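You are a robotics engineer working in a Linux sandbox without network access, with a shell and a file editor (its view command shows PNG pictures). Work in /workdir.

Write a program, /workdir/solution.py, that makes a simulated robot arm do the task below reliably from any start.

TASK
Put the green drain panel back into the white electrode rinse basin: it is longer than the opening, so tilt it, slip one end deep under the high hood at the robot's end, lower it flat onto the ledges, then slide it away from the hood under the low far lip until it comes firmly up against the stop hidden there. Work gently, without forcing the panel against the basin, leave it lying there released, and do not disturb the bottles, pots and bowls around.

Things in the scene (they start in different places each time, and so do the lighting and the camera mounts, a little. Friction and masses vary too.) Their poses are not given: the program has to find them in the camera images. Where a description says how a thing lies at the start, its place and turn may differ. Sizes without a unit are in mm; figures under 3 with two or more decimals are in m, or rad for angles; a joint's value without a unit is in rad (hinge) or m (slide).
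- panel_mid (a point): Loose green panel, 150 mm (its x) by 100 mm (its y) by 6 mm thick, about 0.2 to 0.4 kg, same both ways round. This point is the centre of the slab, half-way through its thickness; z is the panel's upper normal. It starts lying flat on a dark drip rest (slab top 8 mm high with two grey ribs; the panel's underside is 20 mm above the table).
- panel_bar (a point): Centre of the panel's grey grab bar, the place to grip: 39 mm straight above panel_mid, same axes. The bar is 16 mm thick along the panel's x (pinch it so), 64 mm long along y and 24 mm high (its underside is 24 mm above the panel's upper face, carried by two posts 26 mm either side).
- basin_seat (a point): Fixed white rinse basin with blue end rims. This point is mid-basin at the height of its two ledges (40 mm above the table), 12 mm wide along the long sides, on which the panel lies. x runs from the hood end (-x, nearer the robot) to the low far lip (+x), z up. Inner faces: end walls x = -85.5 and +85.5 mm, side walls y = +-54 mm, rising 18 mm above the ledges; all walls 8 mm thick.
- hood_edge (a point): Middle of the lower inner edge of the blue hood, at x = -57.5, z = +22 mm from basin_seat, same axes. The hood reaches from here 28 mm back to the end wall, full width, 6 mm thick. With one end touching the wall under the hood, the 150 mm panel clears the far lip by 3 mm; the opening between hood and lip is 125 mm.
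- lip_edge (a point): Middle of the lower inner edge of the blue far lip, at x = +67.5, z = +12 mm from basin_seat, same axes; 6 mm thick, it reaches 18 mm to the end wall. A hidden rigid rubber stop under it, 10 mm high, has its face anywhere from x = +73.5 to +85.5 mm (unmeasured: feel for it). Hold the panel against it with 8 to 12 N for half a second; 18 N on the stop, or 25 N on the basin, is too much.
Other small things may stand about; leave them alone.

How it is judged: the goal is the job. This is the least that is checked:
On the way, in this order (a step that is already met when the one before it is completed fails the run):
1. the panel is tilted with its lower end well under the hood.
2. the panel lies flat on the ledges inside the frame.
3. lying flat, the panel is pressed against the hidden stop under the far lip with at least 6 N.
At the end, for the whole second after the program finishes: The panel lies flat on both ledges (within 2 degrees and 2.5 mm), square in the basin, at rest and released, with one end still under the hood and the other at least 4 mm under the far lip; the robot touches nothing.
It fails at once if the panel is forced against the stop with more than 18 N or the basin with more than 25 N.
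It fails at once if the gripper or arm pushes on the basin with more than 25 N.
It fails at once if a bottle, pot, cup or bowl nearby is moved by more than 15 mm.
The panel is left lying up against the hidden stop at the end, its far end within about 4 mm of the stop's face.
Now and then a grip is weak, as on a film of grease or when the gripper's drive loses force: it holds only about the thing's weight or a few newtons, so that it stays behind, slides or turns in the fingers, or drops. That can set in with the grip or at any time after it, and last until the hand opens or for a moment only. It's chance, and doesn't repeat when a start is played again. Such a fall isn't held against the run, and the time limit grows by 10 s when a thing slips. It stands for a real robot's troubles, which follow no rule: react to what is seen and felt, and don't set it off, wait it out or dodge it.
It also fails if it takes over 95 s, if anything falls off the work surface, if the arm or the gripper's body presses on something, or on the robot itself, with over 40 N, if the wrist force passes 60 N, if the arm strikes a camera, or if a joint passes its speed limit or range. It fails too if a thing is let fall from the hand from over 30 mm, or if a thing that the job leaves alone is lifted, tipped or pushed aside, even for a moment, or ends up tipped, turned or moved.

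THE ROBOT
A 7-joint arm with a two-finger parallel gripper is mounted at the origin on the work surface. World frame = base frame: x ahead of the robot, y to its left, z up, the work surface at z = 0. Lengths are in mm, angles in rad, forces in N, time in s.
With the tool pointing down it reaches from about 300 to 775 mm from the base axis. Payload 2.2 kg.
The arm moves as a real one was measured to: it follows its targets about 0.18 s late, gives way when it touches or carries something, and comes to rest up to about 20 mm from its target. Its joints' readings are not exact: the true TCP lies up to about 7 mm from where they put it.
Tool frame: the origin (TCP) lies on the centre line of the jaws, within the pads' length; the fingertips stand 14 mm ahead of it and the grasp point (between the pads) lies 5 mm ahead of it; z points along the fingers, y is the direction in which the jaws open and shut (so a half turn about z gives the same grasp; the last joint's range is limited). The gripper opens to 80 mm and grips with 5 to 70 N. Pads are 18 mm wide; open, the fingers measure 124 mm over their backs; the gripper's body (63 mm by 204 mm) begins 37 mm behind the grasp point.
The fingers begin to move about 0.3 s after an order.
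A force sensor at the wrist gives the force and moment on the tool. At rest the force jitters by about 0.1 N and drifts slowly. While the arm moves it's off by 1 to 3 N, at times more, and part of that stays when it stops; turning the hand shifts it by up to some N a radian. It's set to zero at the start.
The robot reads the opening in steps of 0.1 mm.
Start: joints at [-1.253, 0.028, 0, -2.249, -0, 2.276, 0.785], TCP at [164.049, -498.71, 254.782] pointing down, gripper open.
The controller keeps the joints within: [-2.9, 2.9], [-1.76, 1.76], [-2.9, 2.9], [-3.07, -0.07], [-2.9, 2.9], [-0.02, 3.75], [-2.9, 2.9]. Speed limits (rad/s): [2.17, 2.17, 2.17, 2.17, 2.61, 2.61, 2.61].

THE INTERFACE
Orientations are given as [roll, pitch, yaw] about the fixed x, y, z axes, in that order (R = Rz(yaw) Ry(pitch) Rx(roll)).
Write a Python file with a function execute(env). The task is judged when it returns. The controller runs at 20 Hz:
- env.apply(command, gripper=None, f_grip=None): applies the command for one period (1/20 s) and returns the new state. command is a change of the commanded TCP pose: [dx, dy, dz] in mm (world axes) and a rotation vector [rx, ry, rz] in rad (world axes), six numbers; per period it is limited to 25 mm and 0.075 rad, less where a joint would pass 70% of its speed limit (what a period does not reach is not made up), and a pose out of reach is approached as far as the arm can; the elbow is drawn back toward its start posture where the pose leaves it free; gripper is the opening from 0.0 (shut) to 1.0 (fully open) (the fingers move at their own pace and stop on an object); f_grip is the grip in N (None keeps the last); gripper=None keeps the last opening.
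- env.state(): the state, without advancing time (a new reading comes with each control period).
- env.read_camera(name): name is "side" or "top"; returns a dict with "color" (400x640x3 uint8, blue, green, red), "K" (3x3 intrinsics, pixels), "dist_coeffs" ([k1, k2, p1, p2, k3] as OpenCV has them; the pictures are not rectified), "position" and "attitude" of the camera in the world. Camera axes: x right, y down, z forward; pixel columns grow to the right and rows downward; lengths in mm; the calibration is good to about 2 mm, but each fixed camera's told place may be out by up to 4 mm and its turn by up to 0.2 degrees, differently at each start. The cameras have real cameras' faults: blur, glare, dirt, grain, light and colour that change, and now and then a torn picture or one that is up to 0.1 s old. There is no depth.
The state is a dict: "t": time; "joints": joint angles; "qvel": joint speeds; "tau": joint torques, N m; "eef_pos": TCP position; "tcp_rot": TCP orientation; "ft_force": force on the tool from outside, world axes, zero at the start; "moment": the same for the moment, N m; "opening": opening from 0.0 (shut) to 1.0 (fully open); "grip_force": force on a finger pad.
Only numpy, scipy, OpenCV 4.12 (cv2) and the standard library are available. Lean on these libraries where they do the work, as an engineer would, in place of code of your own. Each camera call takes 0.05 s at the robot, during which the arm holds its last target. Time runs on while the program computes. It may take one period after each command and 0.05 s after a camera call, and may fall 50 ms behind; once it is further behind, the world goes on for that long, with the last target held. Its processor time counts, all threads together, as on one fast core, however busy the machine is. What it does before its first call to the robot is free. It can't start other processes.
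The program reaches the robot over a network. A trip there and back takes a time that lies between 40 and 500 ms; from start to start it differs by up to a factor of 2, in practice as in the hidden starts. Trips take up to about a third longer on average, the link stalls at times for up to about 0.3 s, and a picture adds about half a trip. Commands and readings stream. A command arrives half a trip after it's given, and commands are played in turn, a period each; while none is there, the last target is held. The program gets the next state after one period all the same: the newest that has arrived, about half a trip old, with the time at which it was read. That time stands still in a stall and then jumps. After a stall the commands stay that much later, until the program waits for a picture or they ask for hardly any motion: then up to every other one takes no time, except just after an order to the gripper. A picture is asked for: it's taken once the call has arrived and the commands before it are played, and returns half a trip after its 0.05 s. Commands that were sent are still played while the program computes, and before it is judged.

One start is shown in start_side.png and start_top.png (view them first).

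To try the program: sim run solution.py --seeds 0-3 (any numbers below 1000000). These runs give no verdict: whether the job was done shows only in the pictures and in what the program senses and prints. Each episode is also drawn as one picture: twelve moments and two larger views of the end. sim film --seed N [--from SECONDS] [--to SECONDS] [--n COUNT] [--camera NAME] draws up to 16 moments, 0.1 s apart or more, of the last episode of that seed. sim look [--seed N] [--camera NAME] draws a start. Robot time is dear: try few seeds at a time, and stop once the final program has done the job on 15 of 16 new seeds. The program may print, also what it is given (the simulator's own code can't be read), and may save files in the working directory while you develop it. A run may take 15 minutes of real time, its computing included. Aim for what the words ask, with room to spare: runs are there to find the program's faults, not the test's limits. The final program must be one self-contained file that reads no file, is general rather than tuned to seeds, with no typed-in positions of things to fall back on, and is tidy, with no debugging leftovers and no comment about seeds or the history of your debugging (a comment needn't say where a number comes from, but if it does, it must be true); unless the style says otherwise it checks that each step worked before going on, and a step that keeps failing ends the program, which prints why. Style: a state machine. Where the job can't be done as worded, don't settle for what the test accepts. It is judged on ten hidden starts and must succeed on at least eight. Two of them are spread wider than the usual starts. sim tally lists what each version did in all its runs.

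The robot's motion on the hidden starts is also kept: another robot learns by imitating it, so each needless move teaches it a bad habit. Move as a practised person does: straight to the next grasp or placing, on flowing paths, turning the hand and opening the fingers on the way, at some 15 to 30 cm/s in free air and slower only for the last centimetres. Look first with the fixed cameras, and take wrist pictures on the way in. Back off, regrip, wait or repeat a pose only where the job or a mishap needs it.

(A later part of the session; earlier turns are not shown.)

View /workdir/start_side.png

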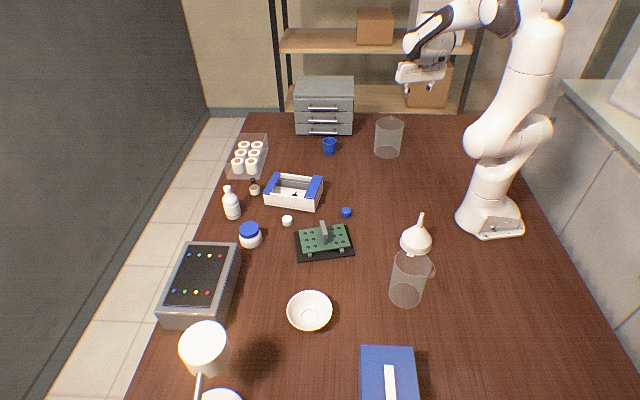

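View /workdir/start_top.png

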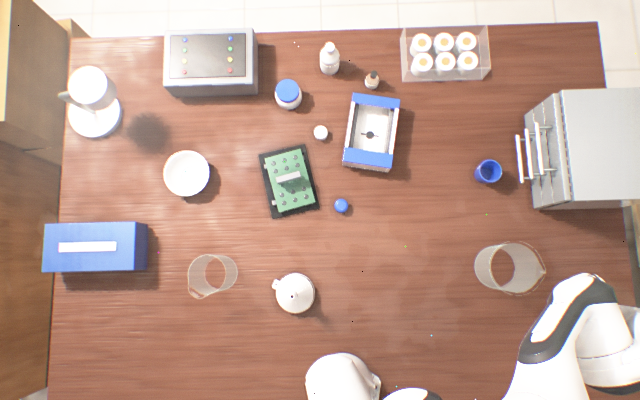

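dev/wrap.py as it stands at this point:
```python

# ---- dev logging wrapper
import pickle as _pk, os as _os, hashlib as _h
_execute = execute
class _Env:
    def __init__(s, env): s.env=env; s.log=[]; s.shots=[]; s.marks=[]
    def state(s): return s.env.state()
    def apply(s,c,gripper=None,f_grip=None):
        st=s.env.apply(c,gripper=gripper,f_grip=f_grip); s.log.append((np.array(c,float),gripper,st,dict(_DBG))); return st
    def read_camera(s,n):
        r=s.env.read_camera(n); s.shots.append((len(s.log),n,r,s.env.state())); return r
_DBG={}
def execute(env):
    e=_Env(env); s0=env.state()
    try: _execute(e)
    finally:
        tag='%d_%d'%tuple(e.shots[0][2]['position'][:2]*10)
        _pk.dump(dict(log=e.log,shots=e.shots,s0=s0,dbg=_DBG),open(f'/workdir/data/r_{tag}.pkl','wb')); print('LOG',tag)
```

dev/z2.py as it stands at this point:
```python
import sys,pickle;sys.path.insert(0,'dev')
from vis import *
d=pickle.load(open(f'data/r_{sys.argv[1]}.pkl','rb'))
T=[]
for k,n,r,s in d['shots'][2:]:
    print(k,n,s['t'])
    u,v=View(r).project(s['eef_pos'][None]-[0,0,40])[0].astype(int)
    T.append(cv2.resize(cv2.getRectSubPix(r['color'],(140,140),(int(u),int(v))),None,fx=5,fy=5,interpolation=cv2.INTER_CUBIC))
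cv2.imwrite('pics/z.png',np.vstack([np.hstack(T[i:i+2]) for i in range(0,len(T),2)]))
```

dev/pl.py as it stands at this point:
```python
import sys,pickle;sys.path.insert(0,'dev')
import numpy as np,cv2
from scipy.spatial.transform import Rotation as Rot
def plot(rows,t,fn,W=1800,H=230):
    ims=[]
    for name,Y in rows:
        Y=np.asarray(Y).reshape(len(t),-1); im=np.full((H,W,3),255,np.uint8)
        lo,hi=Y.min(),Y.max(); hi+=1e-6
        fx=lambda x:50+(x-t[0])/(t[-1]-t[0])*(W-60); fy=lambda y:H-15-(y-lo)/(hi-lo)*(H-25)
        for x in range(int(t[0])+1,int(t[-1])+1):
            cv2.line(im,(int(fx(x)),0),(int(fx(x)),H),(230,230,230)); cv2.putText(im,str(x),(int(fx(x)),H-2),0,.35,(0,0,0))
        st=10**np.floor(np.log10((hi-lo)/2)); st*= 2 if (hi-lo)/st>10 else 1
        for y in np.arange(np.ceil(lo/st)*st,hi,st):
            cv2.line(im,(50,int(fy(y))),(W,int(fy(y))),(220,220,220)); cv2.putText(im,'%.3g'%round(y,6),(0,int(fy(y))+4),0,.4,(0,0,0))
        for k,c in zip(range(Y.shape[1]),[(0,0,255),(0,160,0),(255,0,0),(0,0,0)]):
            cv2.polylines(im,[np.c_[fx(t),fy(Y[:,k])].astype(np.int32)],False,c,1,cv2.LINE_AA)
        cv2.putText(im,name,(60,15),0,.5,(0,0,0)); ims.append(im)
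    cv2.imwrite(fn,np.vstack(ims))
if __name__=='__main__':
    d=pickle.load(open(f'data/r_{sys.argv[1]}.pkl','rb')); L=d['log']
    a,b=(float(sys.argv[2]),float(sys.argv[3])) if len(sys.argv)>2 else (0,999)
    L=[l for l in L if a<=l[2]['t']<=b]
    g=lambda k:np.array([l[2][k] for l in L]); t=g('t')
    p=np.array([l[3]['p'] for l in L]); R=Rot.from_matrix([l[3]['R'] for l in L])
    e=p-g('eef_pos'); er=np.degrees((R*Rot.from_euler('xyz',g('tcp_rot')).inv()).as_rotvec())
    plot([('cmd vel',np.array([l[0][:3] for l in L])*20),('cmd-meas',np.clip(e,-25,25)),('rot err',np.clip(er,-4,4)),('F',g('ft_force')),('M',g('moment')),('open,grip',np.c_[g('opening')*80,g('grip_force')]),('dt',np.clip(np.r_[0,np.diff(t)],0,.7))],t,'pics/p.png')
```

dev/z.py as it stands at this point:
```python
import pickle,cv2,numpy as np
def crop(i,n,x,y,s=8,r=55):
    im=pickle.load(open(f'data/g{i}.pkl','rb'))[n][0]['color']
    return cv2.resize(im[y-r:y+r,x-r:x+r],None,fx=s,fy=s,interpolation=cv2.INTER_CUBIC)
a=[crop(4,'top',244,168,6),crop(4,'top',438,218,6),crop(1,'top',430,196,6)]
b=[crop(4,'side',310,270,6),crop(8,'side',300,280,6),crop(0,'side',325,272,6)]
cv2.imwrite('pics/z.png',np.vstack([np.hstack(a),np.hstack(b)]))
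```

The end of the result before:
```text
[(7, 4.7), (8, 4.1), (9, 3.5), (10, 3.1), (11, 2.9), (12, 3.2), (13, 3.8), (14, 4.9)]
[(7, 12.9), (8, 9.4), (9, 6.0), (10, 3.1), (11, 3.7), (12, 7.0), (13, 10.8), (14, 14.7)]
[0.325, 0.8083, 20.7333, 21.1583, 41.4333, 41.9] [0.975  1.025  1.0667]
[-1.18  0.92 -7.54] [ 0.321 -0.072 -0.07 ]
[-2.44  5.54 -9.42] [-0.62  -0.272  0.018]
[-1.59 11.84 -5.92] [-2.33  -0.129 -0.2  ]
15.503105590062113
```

```bash
cd /workdir; cat > solution.py <<'E'
"""Put the green drain panel back into the rinse basin.

A state machine (class Job) on top of model-based vision and a compliant arm servo:

    look -> reach -> grip -> carry -> sight -> insert -> flatten -> push -> release -> check

After a mishap it goes through back_out (panel still held) or let_go and relocate (grip lost).
Lengths are in mm, angles in rad, forces in N. The "toe" is the middle of the panel's lower
edge at the hood end: the point that is steered while the panel is held.
"""
from collections import Counter, deque

import cv2
import numpy as np
from scipy.interpolate import BSpline
from scipy.ndimage import gaussian_filter1d, map_coordinates
from scipy.optimize import least_squares
from scipy.spatial.transform import Rotation

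cv2.setNumThreads(1)

DT = 0.05
X, Y, Z = np.eye(3)


# ---------------------------------------------------------------------------- geometry

def turn(rotvec):
    return Rotation.from_rotvec(rotvec).as_matrix()


def rotvec(matrix):
    return Rotation.from_matrix(matrix).as_rotvec()


def wrap(angle):
    return (angle + np.pi) % (2 * np.pi) - np.pi


def smoothstep(u):
    u = np.clip(u, 0, 1)
    return u * u * (3 - 2 * u)


def deadband(value, width):
    return value - np.clip(value, -width, width)


class Pose:
    """A rigid transform: pose(points) applies it, a @ b chains two."""

    def __init__(self, p=(0, 0, 0), R=np.eye(3)):
        self.p, self.R = np.array(p, float), np.array(R, float)

    @classmethod
    def from_rpy(cls, p, rpy):
        return cls(p, Rotation.from_euler("xyz", rpy).as_matrix())

    def __call__(self, points):
        return np.asarray(points, float) @ self.R.T + self.p

    def __matmul__(self, other):
        return Pose(self(other.p), self.R @ other.R)

    def inv(self):
        return Pose(-self.R.T @ self.p, self.R.T)

    def moved(self, twist):
        """Shifted by twist[:3] and turned about its own origin by twist[3:], in world axes."""
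        return Pose(self.p + twist[:3], turn(twist[3:]) @ self.R)

    def minus(self, other):
        """The twist that moves `other` onto this pose."""
        return np.r_[self.p - other.p, rotvec(self.R @ other.R.T)]

    @property
    def yaw(self):
        return np.arctan2(self.R[1, 0], self.R[0, 0])

    @property
    def slope(self):
        return np.arccos(np.clip(self.R[2, 2], -1, 1))


# Shapes, as boxes (low corner, high corner) about panel_mid, basin_seat and the TCP.
SLAB = [((-75, -50, -3), (75, 50, 3))]
BAR = [((-8, -32, 3), (8, 32, 51))]
HOLES = np.array([(x, y, 3.0) for x in (-55, -33, 33, 55) for y in (-30, 0, 30)])
HOLE_RADIUS = 5.0
RIMS = [((-93.5, -62, 22), (-57.5, 62, 28)), ((67.5, -62, 12), (93.5, 62, 18))]
SIDE_WALLS = [((-93.5, -62, -40), (93.5, -54, 18)), ((-93.5, 54, -40), (93.5, 62, 18))]
HAND = [((-34, -104, -125), (34, 104, -32)), ((-11, -32, -32), (11, 32, 14))]

REST_Z = 23.0          # panel_mid above the table at the start
SEAT_Z = 40.0          # ledges above the table
END_WALL = -85.5       # inner face of the wall under the hood, basin x
HOOD_EDGE = -57.5
STOP_NEAR, STOP_FAR = 73.5, 85.5
PANEL_LENGTH = 150.0
TOE = Pose((-75, 0, -3))
HALF_TURN = Pose(R=turn(np.pi * Z))
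GRASPS = [Pose((0, 0, 42), [[0, s, 0], [s, 0, 0], [0, 0, -1]]) for s in (1, -1)]
SENSOR = np.array([0, 0, -190.0])   # point the wrist moment refers to, tool frame


# ---------------------------------------------------------------------------- vision

class View:
    """One camera picture, as green and blue colour maps with their calibration."""

    def __init__(self, shots):
        shot = shots[-1]
        self.K, self.dist = np.asarray(shot["K"], float), np.asarray(shot["dist_coeffs"], float)
        self.pose = Pose.from_rpy(shot["position"], shot["attitude"])
        b, g, r = cv2.split(np.mean([s["color"] for s in shots], axis=0, dtype=np.float32))
        self.maps = {"green": cv2.GaussianBlur(g - (r + b) / 2, (0, 0), 0.7),
                     "blue": cv2.GaussianBlur(b - r, (0, 0), 0.7)}

    def project(self, points):
        local = self.pose.inv()(points.reshape(-1, 3))
        if not len(local):
            return np.zeros((0, 2))
        pixels = cv2.projectPoints(local, np.zeros(3), np.zeros(3), self.K, self.dist)[0]
        return pixels.reshape(points.shape[:-1] + (2,))

    def rectify(self, colour, plane, xs, ys):
        """The colour map on the xy plane of the pose `plane`, sampled at xs by ys."""
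        x, y = np.meshgrid(xs, ys)
        uv = self.project(plane(np.dstack([x, y, 0 * x]))).astype(np.float32)
        return cv2.remap(self.maps[colour], uv[..., 0], uv[..., 1], cv2.INTER_LINEAR)

    def sees(self, points, screens):
        """Which world points are not hidden by the screens, a list of (pose, boxes)."""
        clear = np.ones(len(points), bool)
        for pose, boxes in screens:
            start = pose.inv()(points)
            ray = pose.inv()(self.pose.p) - start + 1e-9
            for low, high in boxes:
                a, b = (np.array(low) - 2 - start) / ray, (np.array(high) + 2 - start) / ray
                enter, leave = np.minimum(a, b).max(1), np.maximum(a, b).min(1)
                clear &= (enter > leave) | (leave < 0)
        return clear


def search(views, colour, boxes, heights):
    """Coarse pose of a level shape of that colour anywhere within reach, by template matching."""
    cell, half = 4.0, 30
    xs, ys = np.arange(150, 920, cell), np.arange(-640, 640, cell)
    top = np.mean([high[2] for _, high in boxes])
    plans = [sum(v.rectify(colour, Pose((0, 0, z + top)), xs, ys) for v in views) for z in heights]
    best_score, best = -np.inf, None
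    for yaw in np.radians(np.arange(-90, 90, 6)):
        R = turn(yaw * Z)
        template = np.zeros((2 * half + 1, 2 * half + 1), np.float32)
        for (x0, y0, _), (x1, y1, _) in boxes:
            corners = np.array([[x0, y0], [x1, y0], [x1, y1], [x0, y1]]) @ R[:2, :2].T
            cv2.fillConvexPoly(template, np.int32((corners / cell + half) * 16), 1.0, shift=4)
        template = cv2.GaussianBlur(template, (0, 0), 1.0)
        for z, plan in zip(heights, plans):
            match = cv2.matchTemplate(plan, template, cv2.TM_CCOEFF_NORMED)
            _, score, _, (i, j) = cv2.minMaxLoc(match)
            if score > best_score:
                best_score, best = score, Pose((xs[i + half], ys[j + half], z), R)
    return best


def outline(boxes, eye):
    """Points along the boxes' upper outlines as seen from `eye`, with tangents and normals."""
    points, tangents, normals = [], [], []
    for low, high in boxes:
        for axis, along in ((0, 1), (1, 0)):
            span = high[along] - low[along] - 12
            for sign, place in ((-1, low[axis]), (1, high[axis])):
                flank_seen = sign * (eye[axis] - place) > 0
                for s in np.linspace(low[along] + 6, high[along] - 6, int(span / 5) + 1):
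                    point = np.array([s, s, (low[2] + high[2]) / 2 if flank_seen else high[2]])
                    point[axis] = place
                    points.append(point)
                    tangents.append(np.eye(3)[along])
                    normals.append(sign * np.eye(3)[axis])
    return np.array(points), np.array(tangents), np.array(normals)


def find_edges(view, colour, boxes, pose, screens, reach):
    """Where the colour falls off within `reach` pixels of the expected outline.

    Returns model points, image directions and pixels, and how many points were looked for.
    """
    points, tangents, normals = outline(boxes, pose.inv()(view.pose.p))
    visible = view.sees(pose(points), screens)
    points, tangents, normals = points[visible], tangents[visible], normals[visible]
    uv = view.project(pose(points))
    if not len(points):
        return points, uv, uv, 0
    along = view.project(pose(points + tangents)) - uv
    along /= np.linalg.norm(along, axis=1, keepdims=True)
    out = np.c_[along[:, 1], -along[:, 0]]
    out *= np.sign(np.sum(out * (view.project(pose(points + normals)) - uv), 1))[:, None]
    steps = np.arange(-reach - 1, reach + 1.01, 0.25)
    grid = (uv[:, None, None] + steps[:, None, None] * out[:, None, None]
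            + np.linspace(-1.5, 1.5, 4)[:, None] * along[:, None, None])
    profile = map_coordinates(view.maps[colour], [grid[..., 1], grid[..., 0]],
                              order=1, mode="nearest").mean(2)
    fall, steps = profile[:, :-8] - profile[:, 8:], steps[4:-4]
    peak, height = fall.argmax(1), fall.max(1)
    weight = np.clip(fall - 0.7 * height[:, None], 0, None) * (abs(steps - steps[peak, None]) < 1.6)
    offset = weight @ steps / (weight.sum(1) + 1e-9)
    good = (height > max(0.35 * np.percentile(height, 85), 5)) & (peak > 0) & (peak < len(steps) - 1)
    return points[good], out[good], (uv + offset[:, None] * out)[good], len(points)


def find_holes(view, pose, screens, reach):
    """The panel's drain holes near their expected places, in the form find_edges returns."""
    cell, radius = 1.0, 10
    span = int(min(3 * reach, 9))
    x, y = np.mgrid[-radius:radius + 1, -radius:radius + 1] * cell
    template = cv2.GaussianBlur(np.float32(np.hypot(x, y) > HOLE_RADIUS), (0, 0), 2.0)
    offsets = np.arange(-radius - span, radius + span + 1) * cell
    clear = np.ones(len(HOLES), bool)
    for rim in (7 * X, -7 * X, 7 * Y, -7 * Y):
        clear &= view.sees(pose(HOLES + rim), screens)
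    points, pixels = [], []
    for hole in HOLES[clear]:
        patch = view.rectify("green", pose @ Pose(hole), offsets, offsets)
        match = cv2.matchTemplate(patch, template, cv2.TM_CCOEFF_NORMED)
        _, score, _, (i, j) = cv2.minMaxLoc(match)
        if score > 0.7 and 0 < min(i, j) and max(i, j) < 2 * span and patch.std() > 2:
            peak = cv2.moments(np.clip(match - 0.85 * score, 0, None))
            shift = np.array([peak["m10"], peak["m01"]]) / peak["m00"] - span
            points.append(hole)
            pixels.append(view.project(pose(hole + np.r_[shift * cell, 0])[None])[0])
    directions = np.tile(np.eye(2), (2 * len(points), 1))   # a hole weighs as four edge points
    return (np.repeat(np.reshape(points, (-1, 3)), 4, 0), directions,
            np.repeat(np.reshape(pixels, (-1, 2)), 4, 0), 4 * clear.sum())


def fit(views, features, prior, sigma, start=None, reaches=(5, 3, 2)):
    """Refine a pose on image features; `sigma` says how far it may stray from the prior.

    Returns the pose and, for each view, the share of the features looked for that agree with it.
    """
    sigma = np.array(sigma, float)
    free = sigma > 0

    def pose_at(x):
        twist = np.zeros(6)
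        twist[free] = x * sigma[free]
        return prior @ Pose(twist[:3], turn(twist[3:]))

    def misfit(view, found, pose):
        return np.sum((view.project(pose(found[0])) - found[2]) * found[1], axis=1)

    x = (prior.inv() @ (start or prior)).minus(Pose())[free] / sigma[free]
    for reach in reaches:
        found = [features(view, pose_at(x), reach) for view in views]
        scale = reach / 4

        def residuals(x):
            pose = pose_at(x)
            r = np.concatenate([misfit(v, f, pose) for v, f in zip(views, found)])
            return np.r_[np.sign(r) * scale * np.sqrt(np.log1p((r / scale) ** 2)), x]

        x = least_squares(residuals, x, max_nfev=8, xtol=1e-3, ftol=1e-3).x
    pose = pose_at(x)
    support = [np.sum(abs(misfit(v, f, pose)) < 1.0) / max(f[3], 20) for v, f in zip(views, found)]
    return pose, np.array(support)


def rim_features(view, pose, reach):
    return find_edges(view, "blue", RIMS, pose, [], reach)


def panel_features(screens):
    def features(view, pose, reach):
        hiding = screens + [(pose, BAR)]
        edges = find_edges(view, "green", SLAB, pose, hiding, reach)
        holes = find_holes(view, pose, hiding, reach)
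        return [np.concatenate(pair) for pair in zip(edges[:3], holes[:3])] + [edges[3] + holes[3]]
    return features


LEVEL = (30, 30, 0, 0, 0, 0.3)           # sigma: lies level at a known height
LOOSE = (30, 30, 30, 0.3, 0.3, 0.3)      # sigma: may lie anyhow


# ---------------------------------------------------------------------------- arm

class Arm:
    """Servo for the soft, late-following arm.

    `ref` is the wanted pose of the steered frame (TCP @ tool). The target sent to the robot is
    ref plus a bias that is learnt on the way and makes up for sag and joint friction.
    """
    STIFFNESS = 1.0      # N/mm, roughly
    LEVER = 200.0        # mm of travel that count as one radian of turn

    def __init__(self, env):
        self.env = env
        self.state = env.state()
        self.tool = Pose()
        self.ref = self.sent = self.tcp
        self.bias = np.zeros(6)
        self.lag = 11                      # periods from a command to the reading of its effect
        self.past = deque(maxlen=30)       # (ref, bias) of the last periods
        self.forces = deque([self.state["ft_force"]] * 3, maxlen=3)
        self.stale = 0                     # periods without a new reading
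        self.forget()

    @property
    def tcp(self):
        return Pose.from_rpy(self.state["eef_pos"], self.state["tcp_rot"])

    @property
    def pose(self):
        return self.tcp @ self.tool

    @property
    def force(self):
        return np.mean(self.forces, axis=0)

    @property
    def opening(self):
        return 80.0 * self.state["opening"]

    def forget(self):
        self.past.extend([(self.ref, self.bias)] * self.past.maxlen)

    def steer(self, tool, ref=None):
        """Steer another frame from now on, or restate its reference, without moving."""
        self.ref = ref or self.ref @ self.tool.inv() @ tool
        self.tool = tool
        self.bias = (self.sent @ tool).minus(self.ref)
        self.forget()

    def shoot(self, name):
        shot = self.env.read_camera(name)
        self.state = self.env.state()
        self.forces.append(self.state["ft_force"])
        self.forget()
        return shot

    def tracking_error(self):
        """Error against the nearest reference of about one lag ago, and the speed since."""
        pose, weights = self.pose, np.repeat([1, self.LEVER], 3)
        errors = [self.past[-k][0].minus(pose) for k in range(self.lag - 2, self.lag + 4)]
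        error = min(errors, key=lambda e: np.linalg.norm(e * weights))
        travel = self.ref.minus(self.past[-self.lag - 3][0])
        return error, np.linalg.norm(travel * weights) / ((self.lag + 2) * DT)

    def step(self, ref=None, press=(), yield_force=None, gripper=None, f_grip=None):
        """One control period.

        press: (direction, missing force) pairs, axes along which force rules, not position.
        yield_force: a force that the arm is to give way to.
        """
        self.ref = ref or self.ref
        if self.stale < 2:
            error, speed = self.tracking_error()
            under_way = self.bias - self.past[-self.lag][1]
            rate = (np.clip(error, -10, 10) - under_way) * 3.0 / (1 + (speed / 120) ** 2)
            for direction, missing in press:
                wanted = 4.0 * (missing / self.STIFFNESS - under_way[:3] @ direction)
                rate[:3] += (np.clip(wanted, -20, 20) - rate[:3] @ direction) * direction
            if yield_force is not None:
                rate[:3] += 3.0 * yield_force / self.STIFFNESS
            self.bias = self.bias + rate * DT
        self.past.append((self.ref, self.bias))
        target = self.ref.moved(self.bias) @ self.tool.inv()
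        then = self.state["t"]
        self.state = self.env.apply(target.minus(self.sent), gripper=gripper, f_grip=f_grip)
        self.sent = target
        self.stale = self.stale + 1 if self.state["t"] <= then else 0
        self.forces.append(self.state["ft_force"])

    def path(self, via, goal, speed=260.0, end_speed=None, turning=(0.0, 1.0), spin=None):
        """References, one a period, along a spline drawn toward the `via` points.

        The turn to the goal (`spin`, if not the shortest) is made within the `turning` part.
        """
        start = self.ref
        points = np.array([start.p, *via, goal.p])
        degree = min(len(points) - 1, 2)
        knots = np.r_[np.zeros(degree), np.linspace(0, 1, len(points) - degree + 1), np.ones(degree)]
        line = BSpline(knots, points, degree)(np.linspace(0, 1, 400))
        arc = np.r_[0, np.cumsum(np.linalg.norm(np.diff(line, axis=0), axis=1) + 1e-6)]
        spin = goal.minus(start)[3:] if spin is None else spin
        share = np.clip((arc / arc[-1] - turning[0]) / (turning[1] - turning[0]), 0, 1)
        share = (share + smoothstep(share)) / 2
        ds = np.hypot(np.diff(arc), np.diff(share) * np.linalg.norm(spin) * self.LEVER)
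        s = np.cumsum(ds) - ds / 2
        left = ds.sum() - s
        v = np.minimum(speed, np.sqrt(2 * 450 * np.minimum(s, left)))
        if end_speed:
            v = np.minimum(v, end_speed + 3.0 * left)
        times = np.r_[0, np.cumsum(ds / v)]
        ticks = np.arange(-2 * DT, times[-1] + 3 * DT, DT)
        track = np.array([np.interp(ticks, times, c) for c in np.c_[line, share].T]).T
        track = gaussian_filter1d(track, 1.2, axis=0, mode="nearest")
        return [Pose(row[:3], turn(spin * row[3]) @ start.R) for row in track[1:-1]] + [goal]

    def brake(self):
        velocity = self.ref.minus(self.past[-2][0])
        for share in np.linspace(1, 0, 7)[1:-1]:
            self.step(self.ref.moved(share * velocity))


# ---------------------------------------------------------------------------- the job

TILT = np.radians(16)
HOVER = np.array([-42.0, 0.0, 33.0])   # toe, ready above the opening (basin frame)
CARRY_Z = 115.0                        # toe above the table on the way over
OPEN = 50.0
GRIP_FORCE = 60.0
STOP_FORCE = 10.0
TIME_LIMIT = 88.0
MAX_FAILURES = 4


class GiveUp(Exception):
    pass


class Job:
    """Each state is a method that returns the next state, or None when the job is done."""

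    def __init__(self, env):
        self.arm = Arm(env)
        self.failures = Counter()
        self.basin = None
        self.panel = None           # where the panel was last known to lie
        self.alignment = {}         # per camera: makes it agree with self.basin
        self.free_force = None      # force reading with the panel held clear of everything
        self.free_moment = None
        self.side_shift = 0.0       # sideways correction learnt by touch
        self.pressed = False

    def run(self):
        state = self.look
        try:
            while state:
                if self.arm.state["t"] > TIME_LIMIT:
                    raise GiveUp("out of time")
                print(f"{self.arm.state['t']:5.1f} s  {state.__name__}")
                state = state()
            print("Done: the panel lies against the stop.")
        except GiveUp as reason:
            print(f"Gave up: {reason}.")

    def fail(self, step, why, then):
        self.failures[step] += 1
        print(f"         {step} failed: {why}")
        if self.failures[step] >= MAX_FAILURES:
            raise GiveUp(f"{step} failed {MAX_FAILURES} times, last because {why}")
        return then

    # ------------------------------------------------------------------ helpers

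    def views(self):
        views = []
        for name in ("top", "side"):
            view = View([self.arm.shoot(name)])
            view.pose = self.alignment[name] @ view.pose
            views.append(view)
        return views

    def panel_finder(self):
        return panel_features([(self.basin, RIMS + SIDE_WALLS), (self.arm.tcp, HAND)])

    def toe(self):
        """The toe's measured pose in the basin frame."""
        return self.basin.inv() @ self.arm.pose

    def toe_at(self, point, tilt):
        return self.basin @ Pose(point, turn(-tilt * Y))

    def contact(self):
        """Force of the basin on the held panel, in basin axes."""
        return (self.arm.force - self.free_force) @ self.basin.R

    def side_force(self):
        return deadband(self.contact()[1], 1.5) * self.basin.R[:, 1]

    def tare(self):
        self.free_force, self.free_moment = self.arm.force, self.arm.state["moment"]

    def holding(self):
        return 12.0 < self.arm.opening < 20.0

    def placing(self, panel):
        """How a panel lies: "seated" on the ledges, "tucked" under the hood, or "outside"."""
        toe = self.basin.inv() @ panel @ TOE
        inside = (abs(toe.p[1]) < 9 and abs(toe.yaw) < 0.12 and abs(toe.p[2]) < 7
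                  and END_WALL - 6 < toe.p[0] < HOOD_EDGE + 3)
        if not inside:
            return "outside"
        return "seated" if toe.slope < np.radians(3.5) else "tucked"

    def facing_basin(self, panel):
        """The panel's frame, of its two, that needs the smaller turn to lie in the basin."""
        return panel if panel.R[:, 0] @ self.basin.R[:, 0] >= 0 else panel @ HALF_TURN

    def choose_grasp(self):
        """The grasp with the least turn of the hand that keeps the last joint in range."""
        tcp, joints = self.arm.tcp, self.arm.state["joints"]

        def last_joint(point, spin):
            return joints[6] + np.arctan2(point[1], point[0]) - np.arctan2(tcp.p[1], tcp.p[0]) - spin

        options = []
        for grasp in GRASPS:
            for laps in (-1, 0, 1):
                spin = wrap((self.panel @ grasp).yaw - tcp.yaw) + 2 * np.pi * laps
                onward = spin + wrap(self.basin.yaw - self.panel.yaw)
                worst = max(abs(last_joint(self.panel.p, spin)), abs(last_joint(self.basin.p, onward)))
                options.append((max(worst, 2.65), abs(spin), spin, grasp))
        _, _, spin, grasp = min(options, key=lambda option: option[:2])
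        shortest = (self.panel @ grasp).minus(self.arm.ref)[3:]
        if abs(shortest[2] - spin) > np.pi:
            shortest *= 1 - 2 * np.pi / np.linalg.norm(shortest)
        return grasp, shortest

    # ------------------------------------------------------------------ states

    def look(self):
        """Find the basin and the panel with both fixed cameras."""
        shots, stamps = {"top": [], "side": []}, []
        for attempt in range(MAX_FAILURES):
            for name in shots:
                shots[name].append(self.arm.shoot(name))
                stamps.append(self.arm.state["t"])
            views = [View(taken) for taken in shots.values()]
            basin = search(views, "blue", RIMS, [SEAT_Z])
            panel = search(views, "green", SLAB, [REST_Z])
            basins = [fit([view], rim_features, basin, LEVEL) for view in views]
            panels = [fit([view], panel_features([]), panel, LEVEL) for view in views]
            support = np.array([[share[0] for _, share in fits] for fits in (basins, panels)])
            if support.min() > 0.7 - 0.1 * attempt:
                break
        if support.max(axis=1).min() < 0.5:
            raise GiveUp("the basin and the panel were not both found in the pictures")

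        def blend(fits):
            (a, share_a), (b, share_b) = fits
            return a.moved(b.minus(a) * share_b ** 4 / (share_a ** 4 + share_b ** 4))

        self.basin = blend(basins)
        self.panel = self.facing_basin(blend(panels))
        for name, (seen, share) in zip(shots, basins):
            self.alignment[name] = self.basin @ seen.inv() if share[0] > 0.4 else Pose()
        self.arm.lag = int(np.clip(round((stamps[1] - stamps[0] + 0.07) / DT), 6, 13))
        return self.reach

    def reach(self):
        """One sweep to the grab bar, turning the hand and setting the fingers on the way."""
        arm = self.arm
        self.grasp, spin = self.choose_grasp()
        goal = self.panel @ self.grasp
        above = goal.p + 110 * self.panel.R[:, 2]
        far = np.linalg.norm((goal.p - arm.ref.p)[:2]) > 120
        if far:
            above[2] = max(above[2], 230.0)
        else:
            above = goal.p + 0.6 * min(110.0, arm.ref.p[2] - goal.p[2]) * self.panel.R[:, 2]
        via = [above, (above + 2 * goal.p) / 3]
        refs = arm.path(via, goal, end_speed=25.0, turning=(0.0, 0.85), spin=spin)
        forces = []
        for ref in refs:
            arm.step(ref, gripper=OPEN / 80)
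            forces.append(arm.force[2])
            if forces[-1] - np.median(forces[-20:]) > 8:
                return self.fail("reach", "the fingers ran into something", self.let_go)
        return self.grip

    def grip(self):
        """Close on the bar and check by width and force that it is held."""
        arm = self.arm
        for _ in range(20):
            if np.linalg.norm(arm.ref.p - arm.pose.p) < 7:
                break
            arm.step()
        widths = []
        for _ in range(45):
            arm.step(gripper=0.0, f_grip=GRIP_FORCE)
            if not arm.stale:
                widths.append(arm.opening)
            if arm.opening < 20 and len(widths) > 2 and np.ptp(widths[-2:]) < 0.3:
                break
        if not self.holding():
            return self.fail("grip", f"the fingers stopped at {arm.opening:.0f} mm", self.let_go)
        # The jaws centre and square the bar; along the bar and upward it stays where it was.
        offset = self.panel.inv()(arm.tcp.p) * [0, 1, 1]
        arm.steer(Pose(offset, self.grasp.R).inv() @ TOE)
        self.tare()
        return {"outside": self.carry, "tucked": self.back_out,
                "seated": self.push}[self.placing(self.panel)]

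    def carry(self):
        """Lift, cross over and tilt in one move, ending just above the opening."""
        arm = self.arm
        start, goal = arm.ref.p, self.toe_at(HOVER, TILT)
        height = max(CARRY_Z, start[2] + 40)
        via = [np.r_[start[:2], (start[2] + height) / 2], np.r_[start[:2], height + 10],
               np.r_[goal.p[:2], height + 10]]
        for ref in arm.path(via, goal, speed=240.0, end_speed=40.0, turning=(0.15, 0.95)):
            arm.step(ref)
            if not self.holding():
                arm.brake()
                return self.fail("carry", "the panel slipped out of the fingers", self.let_go)
        return self.sight

    def sight(self):
        """See how the panel really hangs above the basin; the joints' readings are not exact."""
        arm = self.arm
        for _ in range(6):
            arm.step()
        for _ in range(2):
            views = self.views()
            if not self.holding():
                return self.fail("carry", "the panel slipped out of the fingers", self.let_go)
            expected, features = arm.pose @ TOE.inv(), self.panel_finder()
            seen, support = fit(views, features, expected, (6, 6, 6, 0.02, 0.01, 0.015))
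            if support[1] > 0.6:
                break
            # It may have slid or swung between the pads.
            starts = [expected @ Pose((0, 0, 39 - drop), turn(roll * X)) @ Pose((0, 0, -39))
                      for drop in (0, 12) for roll in (-0.2, 0, 0.2)]
            seen, support = max((fit(views, features, expected, (6, 20, 20, 0.3, 0.02, 0.02), start)
                                 for start in starts), key=lambda result: result[1] @ [1, 3])
            if support[1] > 0.6:
                break
        else:
            print("         the panel is not clearly seen; going on by touch")
            seen = expected
        print("DBG sight", support.round(2), (expected.inv() @ seen).p.round(1), np.degrees(rotvec(expected.R.T @ seen.R)).round(1))
        arm.steer(arm.tcp.inv() @ seen @ TOE, ref=seen @ TOE)
        self.tare()
        return self.insert

    def insert(self):
        """Dip the toe between the side walls and slide it under the hood up to the end wall."""
        arm = self.arm
        y = self.side_shift
        via = [self.basin([HOVER[0] - 2, y, 27]), self.basin([HOVER[0] - 4, y, 14]),
               self.basin([HOVER[0] - 7, y, 3])]
        goal = self.toe_at([END_WALL + 3, y, 2], TILT)
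        refs = deque(arm.path(via, goal, speed=24.0, turning=(0.0, 0.15)))
        for _ in range(240):
            toe, force = self.toe().p, self.contact()
            if not self.holding():
                return self.fail("insert", "the grip was lost", self.let_go)
            if force[2] > 3.0 and toe[2] > 10 and toe[0] > HOOD_EDGE:
                self.feel_side()
                return self.fail("insert", "the panel landed on a side wall", self.back_out)
            if force[0] > 2.5 + 0.5 * abs(force[2]) + 0.5 * abs(force[1]):
                if toe[0] < END_WALL + 8:
                    print("DBG wall", toe.round(1), force.round(1))
                    return self.flatten
                if force[0] > 7:
                    return self.fail("insert", "the panel caught short of the end wall", self.back_out)
            if toe[0] < END_WALL - 10:
                break
            give = self.side_force() + deadband(force[2], 2.0) * Z
            if arm.stale >= 2:
                arm.step()
            elif refs:
                arm.step(refs.popleft(), yield_force=give)
            else:
                arm.step(press=[(-self.basin.R[:, 0], 6.0 - force[0])], yield_force=give)
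        return self.fail("insert", "the end wall was not felt", self.back_out)

    def feel_side(self):
        """Tell from the moment on which side wall the panel rests, and aim away from that wall."""
        arm = self.arm
        force = arm.state["ft_force"] - self.free_force
        lever = arm.tcp(SENSOR) - arm.pose.p
        moment = 1000 * (arm.state["moment"] - self.free_moment) + np.cross(lever, force)
        self.side_shift = self.toe().p[1] - 3.5 * np.sign(moment @ self.basin.R[:, 0])

    def flatten(self):
        """Swing the panel down about its toe, which stays lightly on the ledges and the wall."""
        arm, ahead = self.arm, self.basin.R[:, 0]
        start = self.toe().p
        aim = np.array([start[0], self.side_shift, start[2]])
        tilts = deque(TILT * (1 - smoothstep(np.linspace(0, 1, 44))))
        arm.steer(arm.tool, ref=self.toe_at(aim, TILT))
        lowest = start[2]
        for _ in range(140):
            toe, force = self.toe(), self.contact()
            lowest = min(lowest, toe.p[2])
            if not self.holding() or toe.p[2] < -12:
                return self.fail("flatten", "the grip was lost", self.let_go)
            if toe.p[2] > max(lowest, 0) + 6 or force[2] > 14:
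                return self.fail("flatten", "the far end caught on the rim", self.back_out)
            if not tilts and toe.slope < np.radians(1.2) and force[2] > 1.5:
                print("DBG flat", toe.p.round(1), np.degrees(rotvec(toe.R)).round(1), force.round(1))
                return self.push
            ref = self.toe_at(aim, tilts.popleft()) if tilts and arm.stale < 2 else None
            arm.step(ref, press=[(-ahead, 3.5 - force[0]), (-Z, 3.0 - force[2])],
                     yield_force=self.side_force())
        return self.fail("flatten", "the panel did not come to lie flat", self.back_out)

    def push(self):
        """Slide the panel along the ledges until the stop is felt, and hold it there."""
        arm, ahead = self.arm, self.basin.R[:, 0]
        start = self.toe().p
        sliding, held_since = [], None
        for _ in range(240):
            toe, force = self.toe().p, self.contact()
            if not self.holding() or toe[2] < start[2] - 8:
                return self.fail("push", "the grip was lost", self.let_go)
            if 2.0 < toe[0] - start[0] < 7.0 and -force[0] < 4.0:
                sliding.append(-force[0])
            on_stop = -force[0] - (np.median(sliding) - 0.4 if sliding else 0.5)
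            if abs(on_stop - STOP_FORCE) > 1.5:
                held_since = None
            elif held_since is None:
                held_since = arm.state["t"]
            elif arm.state["t"] - held_since > 0.5:
                break
            if toe[0] + PANEL_LENGTH > STOP_FAR + 14:
                return self.fail("push", "the stop was not felt", self.let_go)
            arm.step(press=[(ahead, STOP_FORCE - on_stop), (-Z, 3.0 - force[2])],
                     yield_force=self.side_force())
        else:
            return self.fail("push", "the force on the stop did not settle", self.let_go)
        print("DBG stop", toe.round(1), np.degrees(rotvec(self.toe().R)).round(1), force.round(1), np.round(on_stop, 1), len(sliding))
        self.pressed = True
        return self.release

    def release(self):
        """Ease off the stop, open the fingers and rise."""
        arm, ahead = self.arm, self.basin.R[:, 0]
        self.panel = self.basin @ Pose(self.toe().p * X) @ TOE.inv()
        for i in range(40):
            force = self.contact()
            arm.step(press=[(ahead, 2.0 + force[0]), (-Z, 2.0 - force[2])],
                     gripper=OPEN / 80 if i >= 3 else None)
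            if arm.opening > 17.5:
                break
        self.rise()
        return self.check

    def rise(self):
        arm = self.arm
        arm.steer(Pose(), ref=arm.tcp)
        for _ in range(40):
            if arm.opening > 24:
                break
            arm.step(gripper=OPEN / 80)
        goal = Pose(arm.ref.p - 85 * arm.ref.R[:, 2], arm.ref.R)
        for ref in arm.path([], goal, speed=200.0):
            arm.step(ref, gripper=OPEN / 80)

    def check(self):
        """See that the panel lies flat where it was let go, its far end under the lip."""
        seen, support = fit(self.views(), self.panel_finder(), self.panel, (8, 4, 2, 0.02, 0.05, 0.03))
        local = self.basin.inv() @ seen
        print("DBG check", support.round(2), local.p.round(1), np.degrees(rotvec(local.R)).round(1), self.basin.inv()(self.panel.p).round(1))
        if support[1] < 0.5 or self.placing(seen) != "seated":
            return self.fail("check", "the panel is not seen lying flat in the basin", self.relocate)
        if local.p[0] + PANEL_LENGTH / 2 < STOP_NEAR - 2.5:
            self.panel, self.pressed = self.basin @ Pose(local.p * X + 3 * Z), False
            return self.fail("check", "the panel lies short of the stop", self.reach)
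        return None

    def back_out(self):
        """Tilt the held panel again and draw it back to above the opening."""
        arm = self.arm
        toe = self.toe().p
        arm.steer(arm.tool, ref=arm.pose)
        refs = []
        if toe[0] < HOOD_EDGE + 4:
            low = min(toe[2], 3.0)
            for ref in arm.path([], self.toe_at([toe[0] + 1, toe[1], low + 1], TILT), speed=50.0):
                arm.step(ref)
            refs = [self.basin([HOVER[0], toe[1], low + 3])]
        for ref in arm.path(refs, self.toe_at(HOVER + self.side_shift * Y, TILT), speed=50.0):
            arm.step(ref)
        return self.sight

    def let_go(self):
        """Open the hand and take it up, away from the panel."""
        self.rise()
        return self.relocate

    def relocate(self):
        """Find the panel again, however it has come to lie, with the arm out of the picture."""
        raise GiveUp("todo")


def execute(env):
    Job(env).run()
E
cat > dev/wrap.py <<'E'

# ---- dev logging wrapper
import pickle as _pk
class _Env:
    def __init__(s, env): s.env=env; s.log=[]; s.shots=[]; s.job=None
    def state(s): return s.env.state()
    def apply(s,c,gripper=None,f_grip=None):
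        c,gripper,f_grip=_hook(s,c,gripper,f_grip)
        st=s.env.apply(c,gripper=gripper,f_grip=f_grip); j=s.job;a=j.arm
        s.log.append((np.array(c,float),gripper,st,dict(ref=(a.ref.p,a.ref.R),tool=(a.tool.p,a.tool.R),bias=a.bias,f0=j.free_force))); return st
    def read_camera(s,n):
        r=s.env.read_camera(n); s.shots.append((len(s.log),n,r,s.env.state())); return r
def _hook(e,c,g,f): return c,g,f
def execute(env):
    e=_Env(env); e.job=Job(e)
    try: e.job.run()
    finally:
        tag='%d_%d'%tuple(e.shots[0][2]['position'][:2]*10); B=e.job.basin
        _pk.dump(dict(log=e.log,shots=e.shots,B=(B.p,B.R)),open(f'/workdir/data/r_{tag}.pkl','wb')); print('LOG',tag,'lag',e.job.arm.lag,B.p.round(),round(np.degrees(B.yaw)))
E
cat > dev/run.sh <<'E'
#!/bin/bash
cd /workdir; cat solution.py dev/wrap.py $2 > dev/_r.py; sim run dev/_r.py --seeds $1 | grep -v "printed:" | sed 's/(forces smoothed.*limit)//'
E
chmod +x dev/run.sh
cat > dev/p2.py <<'E'
import sys;sys.path[:0]=['dev','.']
from pl import *
from solution import Pose,rotvec
d=pickle.load(open(f'data/r_{sys.argv[1]}.pkl','rb')); L=d['log']; B=Pose(*d['B'])
a,b=(float(sys.argv[2]),float(sys.argv[3])) if len(sys.argv)>2 else (0,999)
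L=[l for l in L if a<=l[2]['t']<=b]
g=lambda k:np.array([l[2][k] for l in L]); t=g('t')
T=[B.inv()@Pose.from_rpy(l[2]['eef_pos'],l[2]['tcp_rot'])@Pose(*l[3]['tool']) for l in L]
Rf=[B.inv()@Pose(*l[3]['ref']) for l in L]
p=np.array([x.p for x in T]); r=np.array([x.p for x in Rf]); rv=np.degrees([rotvec(x.R) for x in T])
F=np.array([(l[2]['ft_force']-(l[3]['f0'] if l[3]['f0'] is not None else 0))@B.R for l in L])
v=np.gradient(g('eef_pos'),axis=0)/np.maximum(np.gradient(t),.02)[:,None]
c=np.clip
if a>0: rows=[('x',c(np.c_[p[:,0],r[:,0]],-95,-30)),('y,z meas; y,z ref',c(np.c_[p[:,1:],r[:,1:]],-8,40)),('rot',c(rv,-18,4))]
else: rows=[('vel',v),('ref-meas',c(r-p,-20,20)),('z',g('eef_pos')[:,2])]
plot(rows+[('F',F),('bias',np.array([l[3]['bias'][:3]@B.R for l in L])),('cmd v',np.array([l[0][:3]@B.R*20 for l in L])),('open,grip',np.c_[g('opening')*80,g('grip_force')])],t,'pics/p.png',W=1500,H=210)
E
cat > dev/t2.py <<'E'
import sys,pickle,time;sys.path.insert(0,'.')
from solution import *
np.set_printoptions(precision=1,suppress=True)
for i in range(12):
    d=pickle.load(open(f'data/g{i}.pkl','rb'))
    t=time.time();V=[View(d['top'][:1]),View(d['side'][:1])]
    f=lambda q:np.r_[q.p[:2],np.degrees(q.yaw)]
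    s=''
    for col,bx,z,ft in (('green',SLAB,REST_Z,panel_features([])),('blue',RIMS,SEAT_Z,rim_features)):
        p=search(V,col,bx,[z]); o=[fit([v],ft,p,LEVEL) for v in V]
        s+=f"{f(o[0][0])} {f(o[1][0])-f(o[0][0])} {o[0][1][0]:.2f} {o[1][1][0]:.2f} | "
    print(i,s,round(time.time()-t,2))
E
python3 dev/t2.py
```

```text
0 [471.9 -75.5  33. ] [-5.2  2.6  0.2] 1.00 0.97 | [509.6 270.3 -16.2] [-5.8  1.7 -0.5] 0.95 1.00 |  0.18
1 [550.9  90.8 -18.9] [ 2.4 -6.7  0. ] 1.00 1.00 | [ 473.4 -259.1    8.7] [ 2.  -4.7  0.2] 0.98 0.98 |  0.16
2 [ 598.1 -188.     2.2] [1.7 6.6 0.2] 1.00 0.88 | [619.7 154.3 -14.2] [0.8 5.5 0.3] 0.99 1.00 |  0.17
3 [ 629.5 -226.5   -1.1] [5.9 6.1 1.1] 1.00 0.84 | [482.9 293.8 -14.7] [2.  1.3 0.3] 1.00 1.00 |  0.17
4 [ 419.6 -276.1  -12.7] [-1.2 -1.1 -0.1] 1.00 0.85 | [536.7 246.6   6. ] [-0.8  3.9 -0.2] 1.00 0.93 |  0.15
5 [ 574.6 -201.2   41.1] [ 2.4  1.1 -0.1] 1.00 1.00 | [508.1 272.6  -8.4] [ 0.5  2.2 -1.1] 0.69 0.88 |  0.16
6 [ 553.5 -262.4  -17.4] [-1.6 -5.8  0.1] 1.00 0.84 | [542.9 243.2   9.7] [-2.5 -5.   0.1] 1.00 1.00 |  0.19
7 [ 632.8 -204.6  -36.6] [ 1.1  1.  -0.2] 1.00 0.73 | [603.  254.8  -4. ] [ 1.8  0.3 -0.7] 1.00 1.00 |  0.16
8 [566.3 307.5   7.8] [3.  1.8 0. ] 1.00 0.99 | [ 532.8 -275.8   -9.3] [ 3.3  2.  -0.2] 1.00 0.99 |  0.16
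9 [615.1 125.8 -15.2] [-4.5  7.4  0.5] 0.74 1.00 | [ 620.1 -125.1    9.3] [-3.  13.6  0.5] 0.73 1.00 |  0.17
10 [ 447.2 -277.    14.7] [0.1 8.1 0.6] 1.00 0.69 | [616.2 161.2 -12.1] [-2.8  6.4 -0.2] 0.97 1.00 |  0.17
11 [ 612.7 -177.1    1.6] [ 8.2 -2.6 -0.1] 1.00 0.82 | [537.6 149.5 -16.3] [ 8.2 -2.9 -0.1] 0.99 1.00 |  0.17
```

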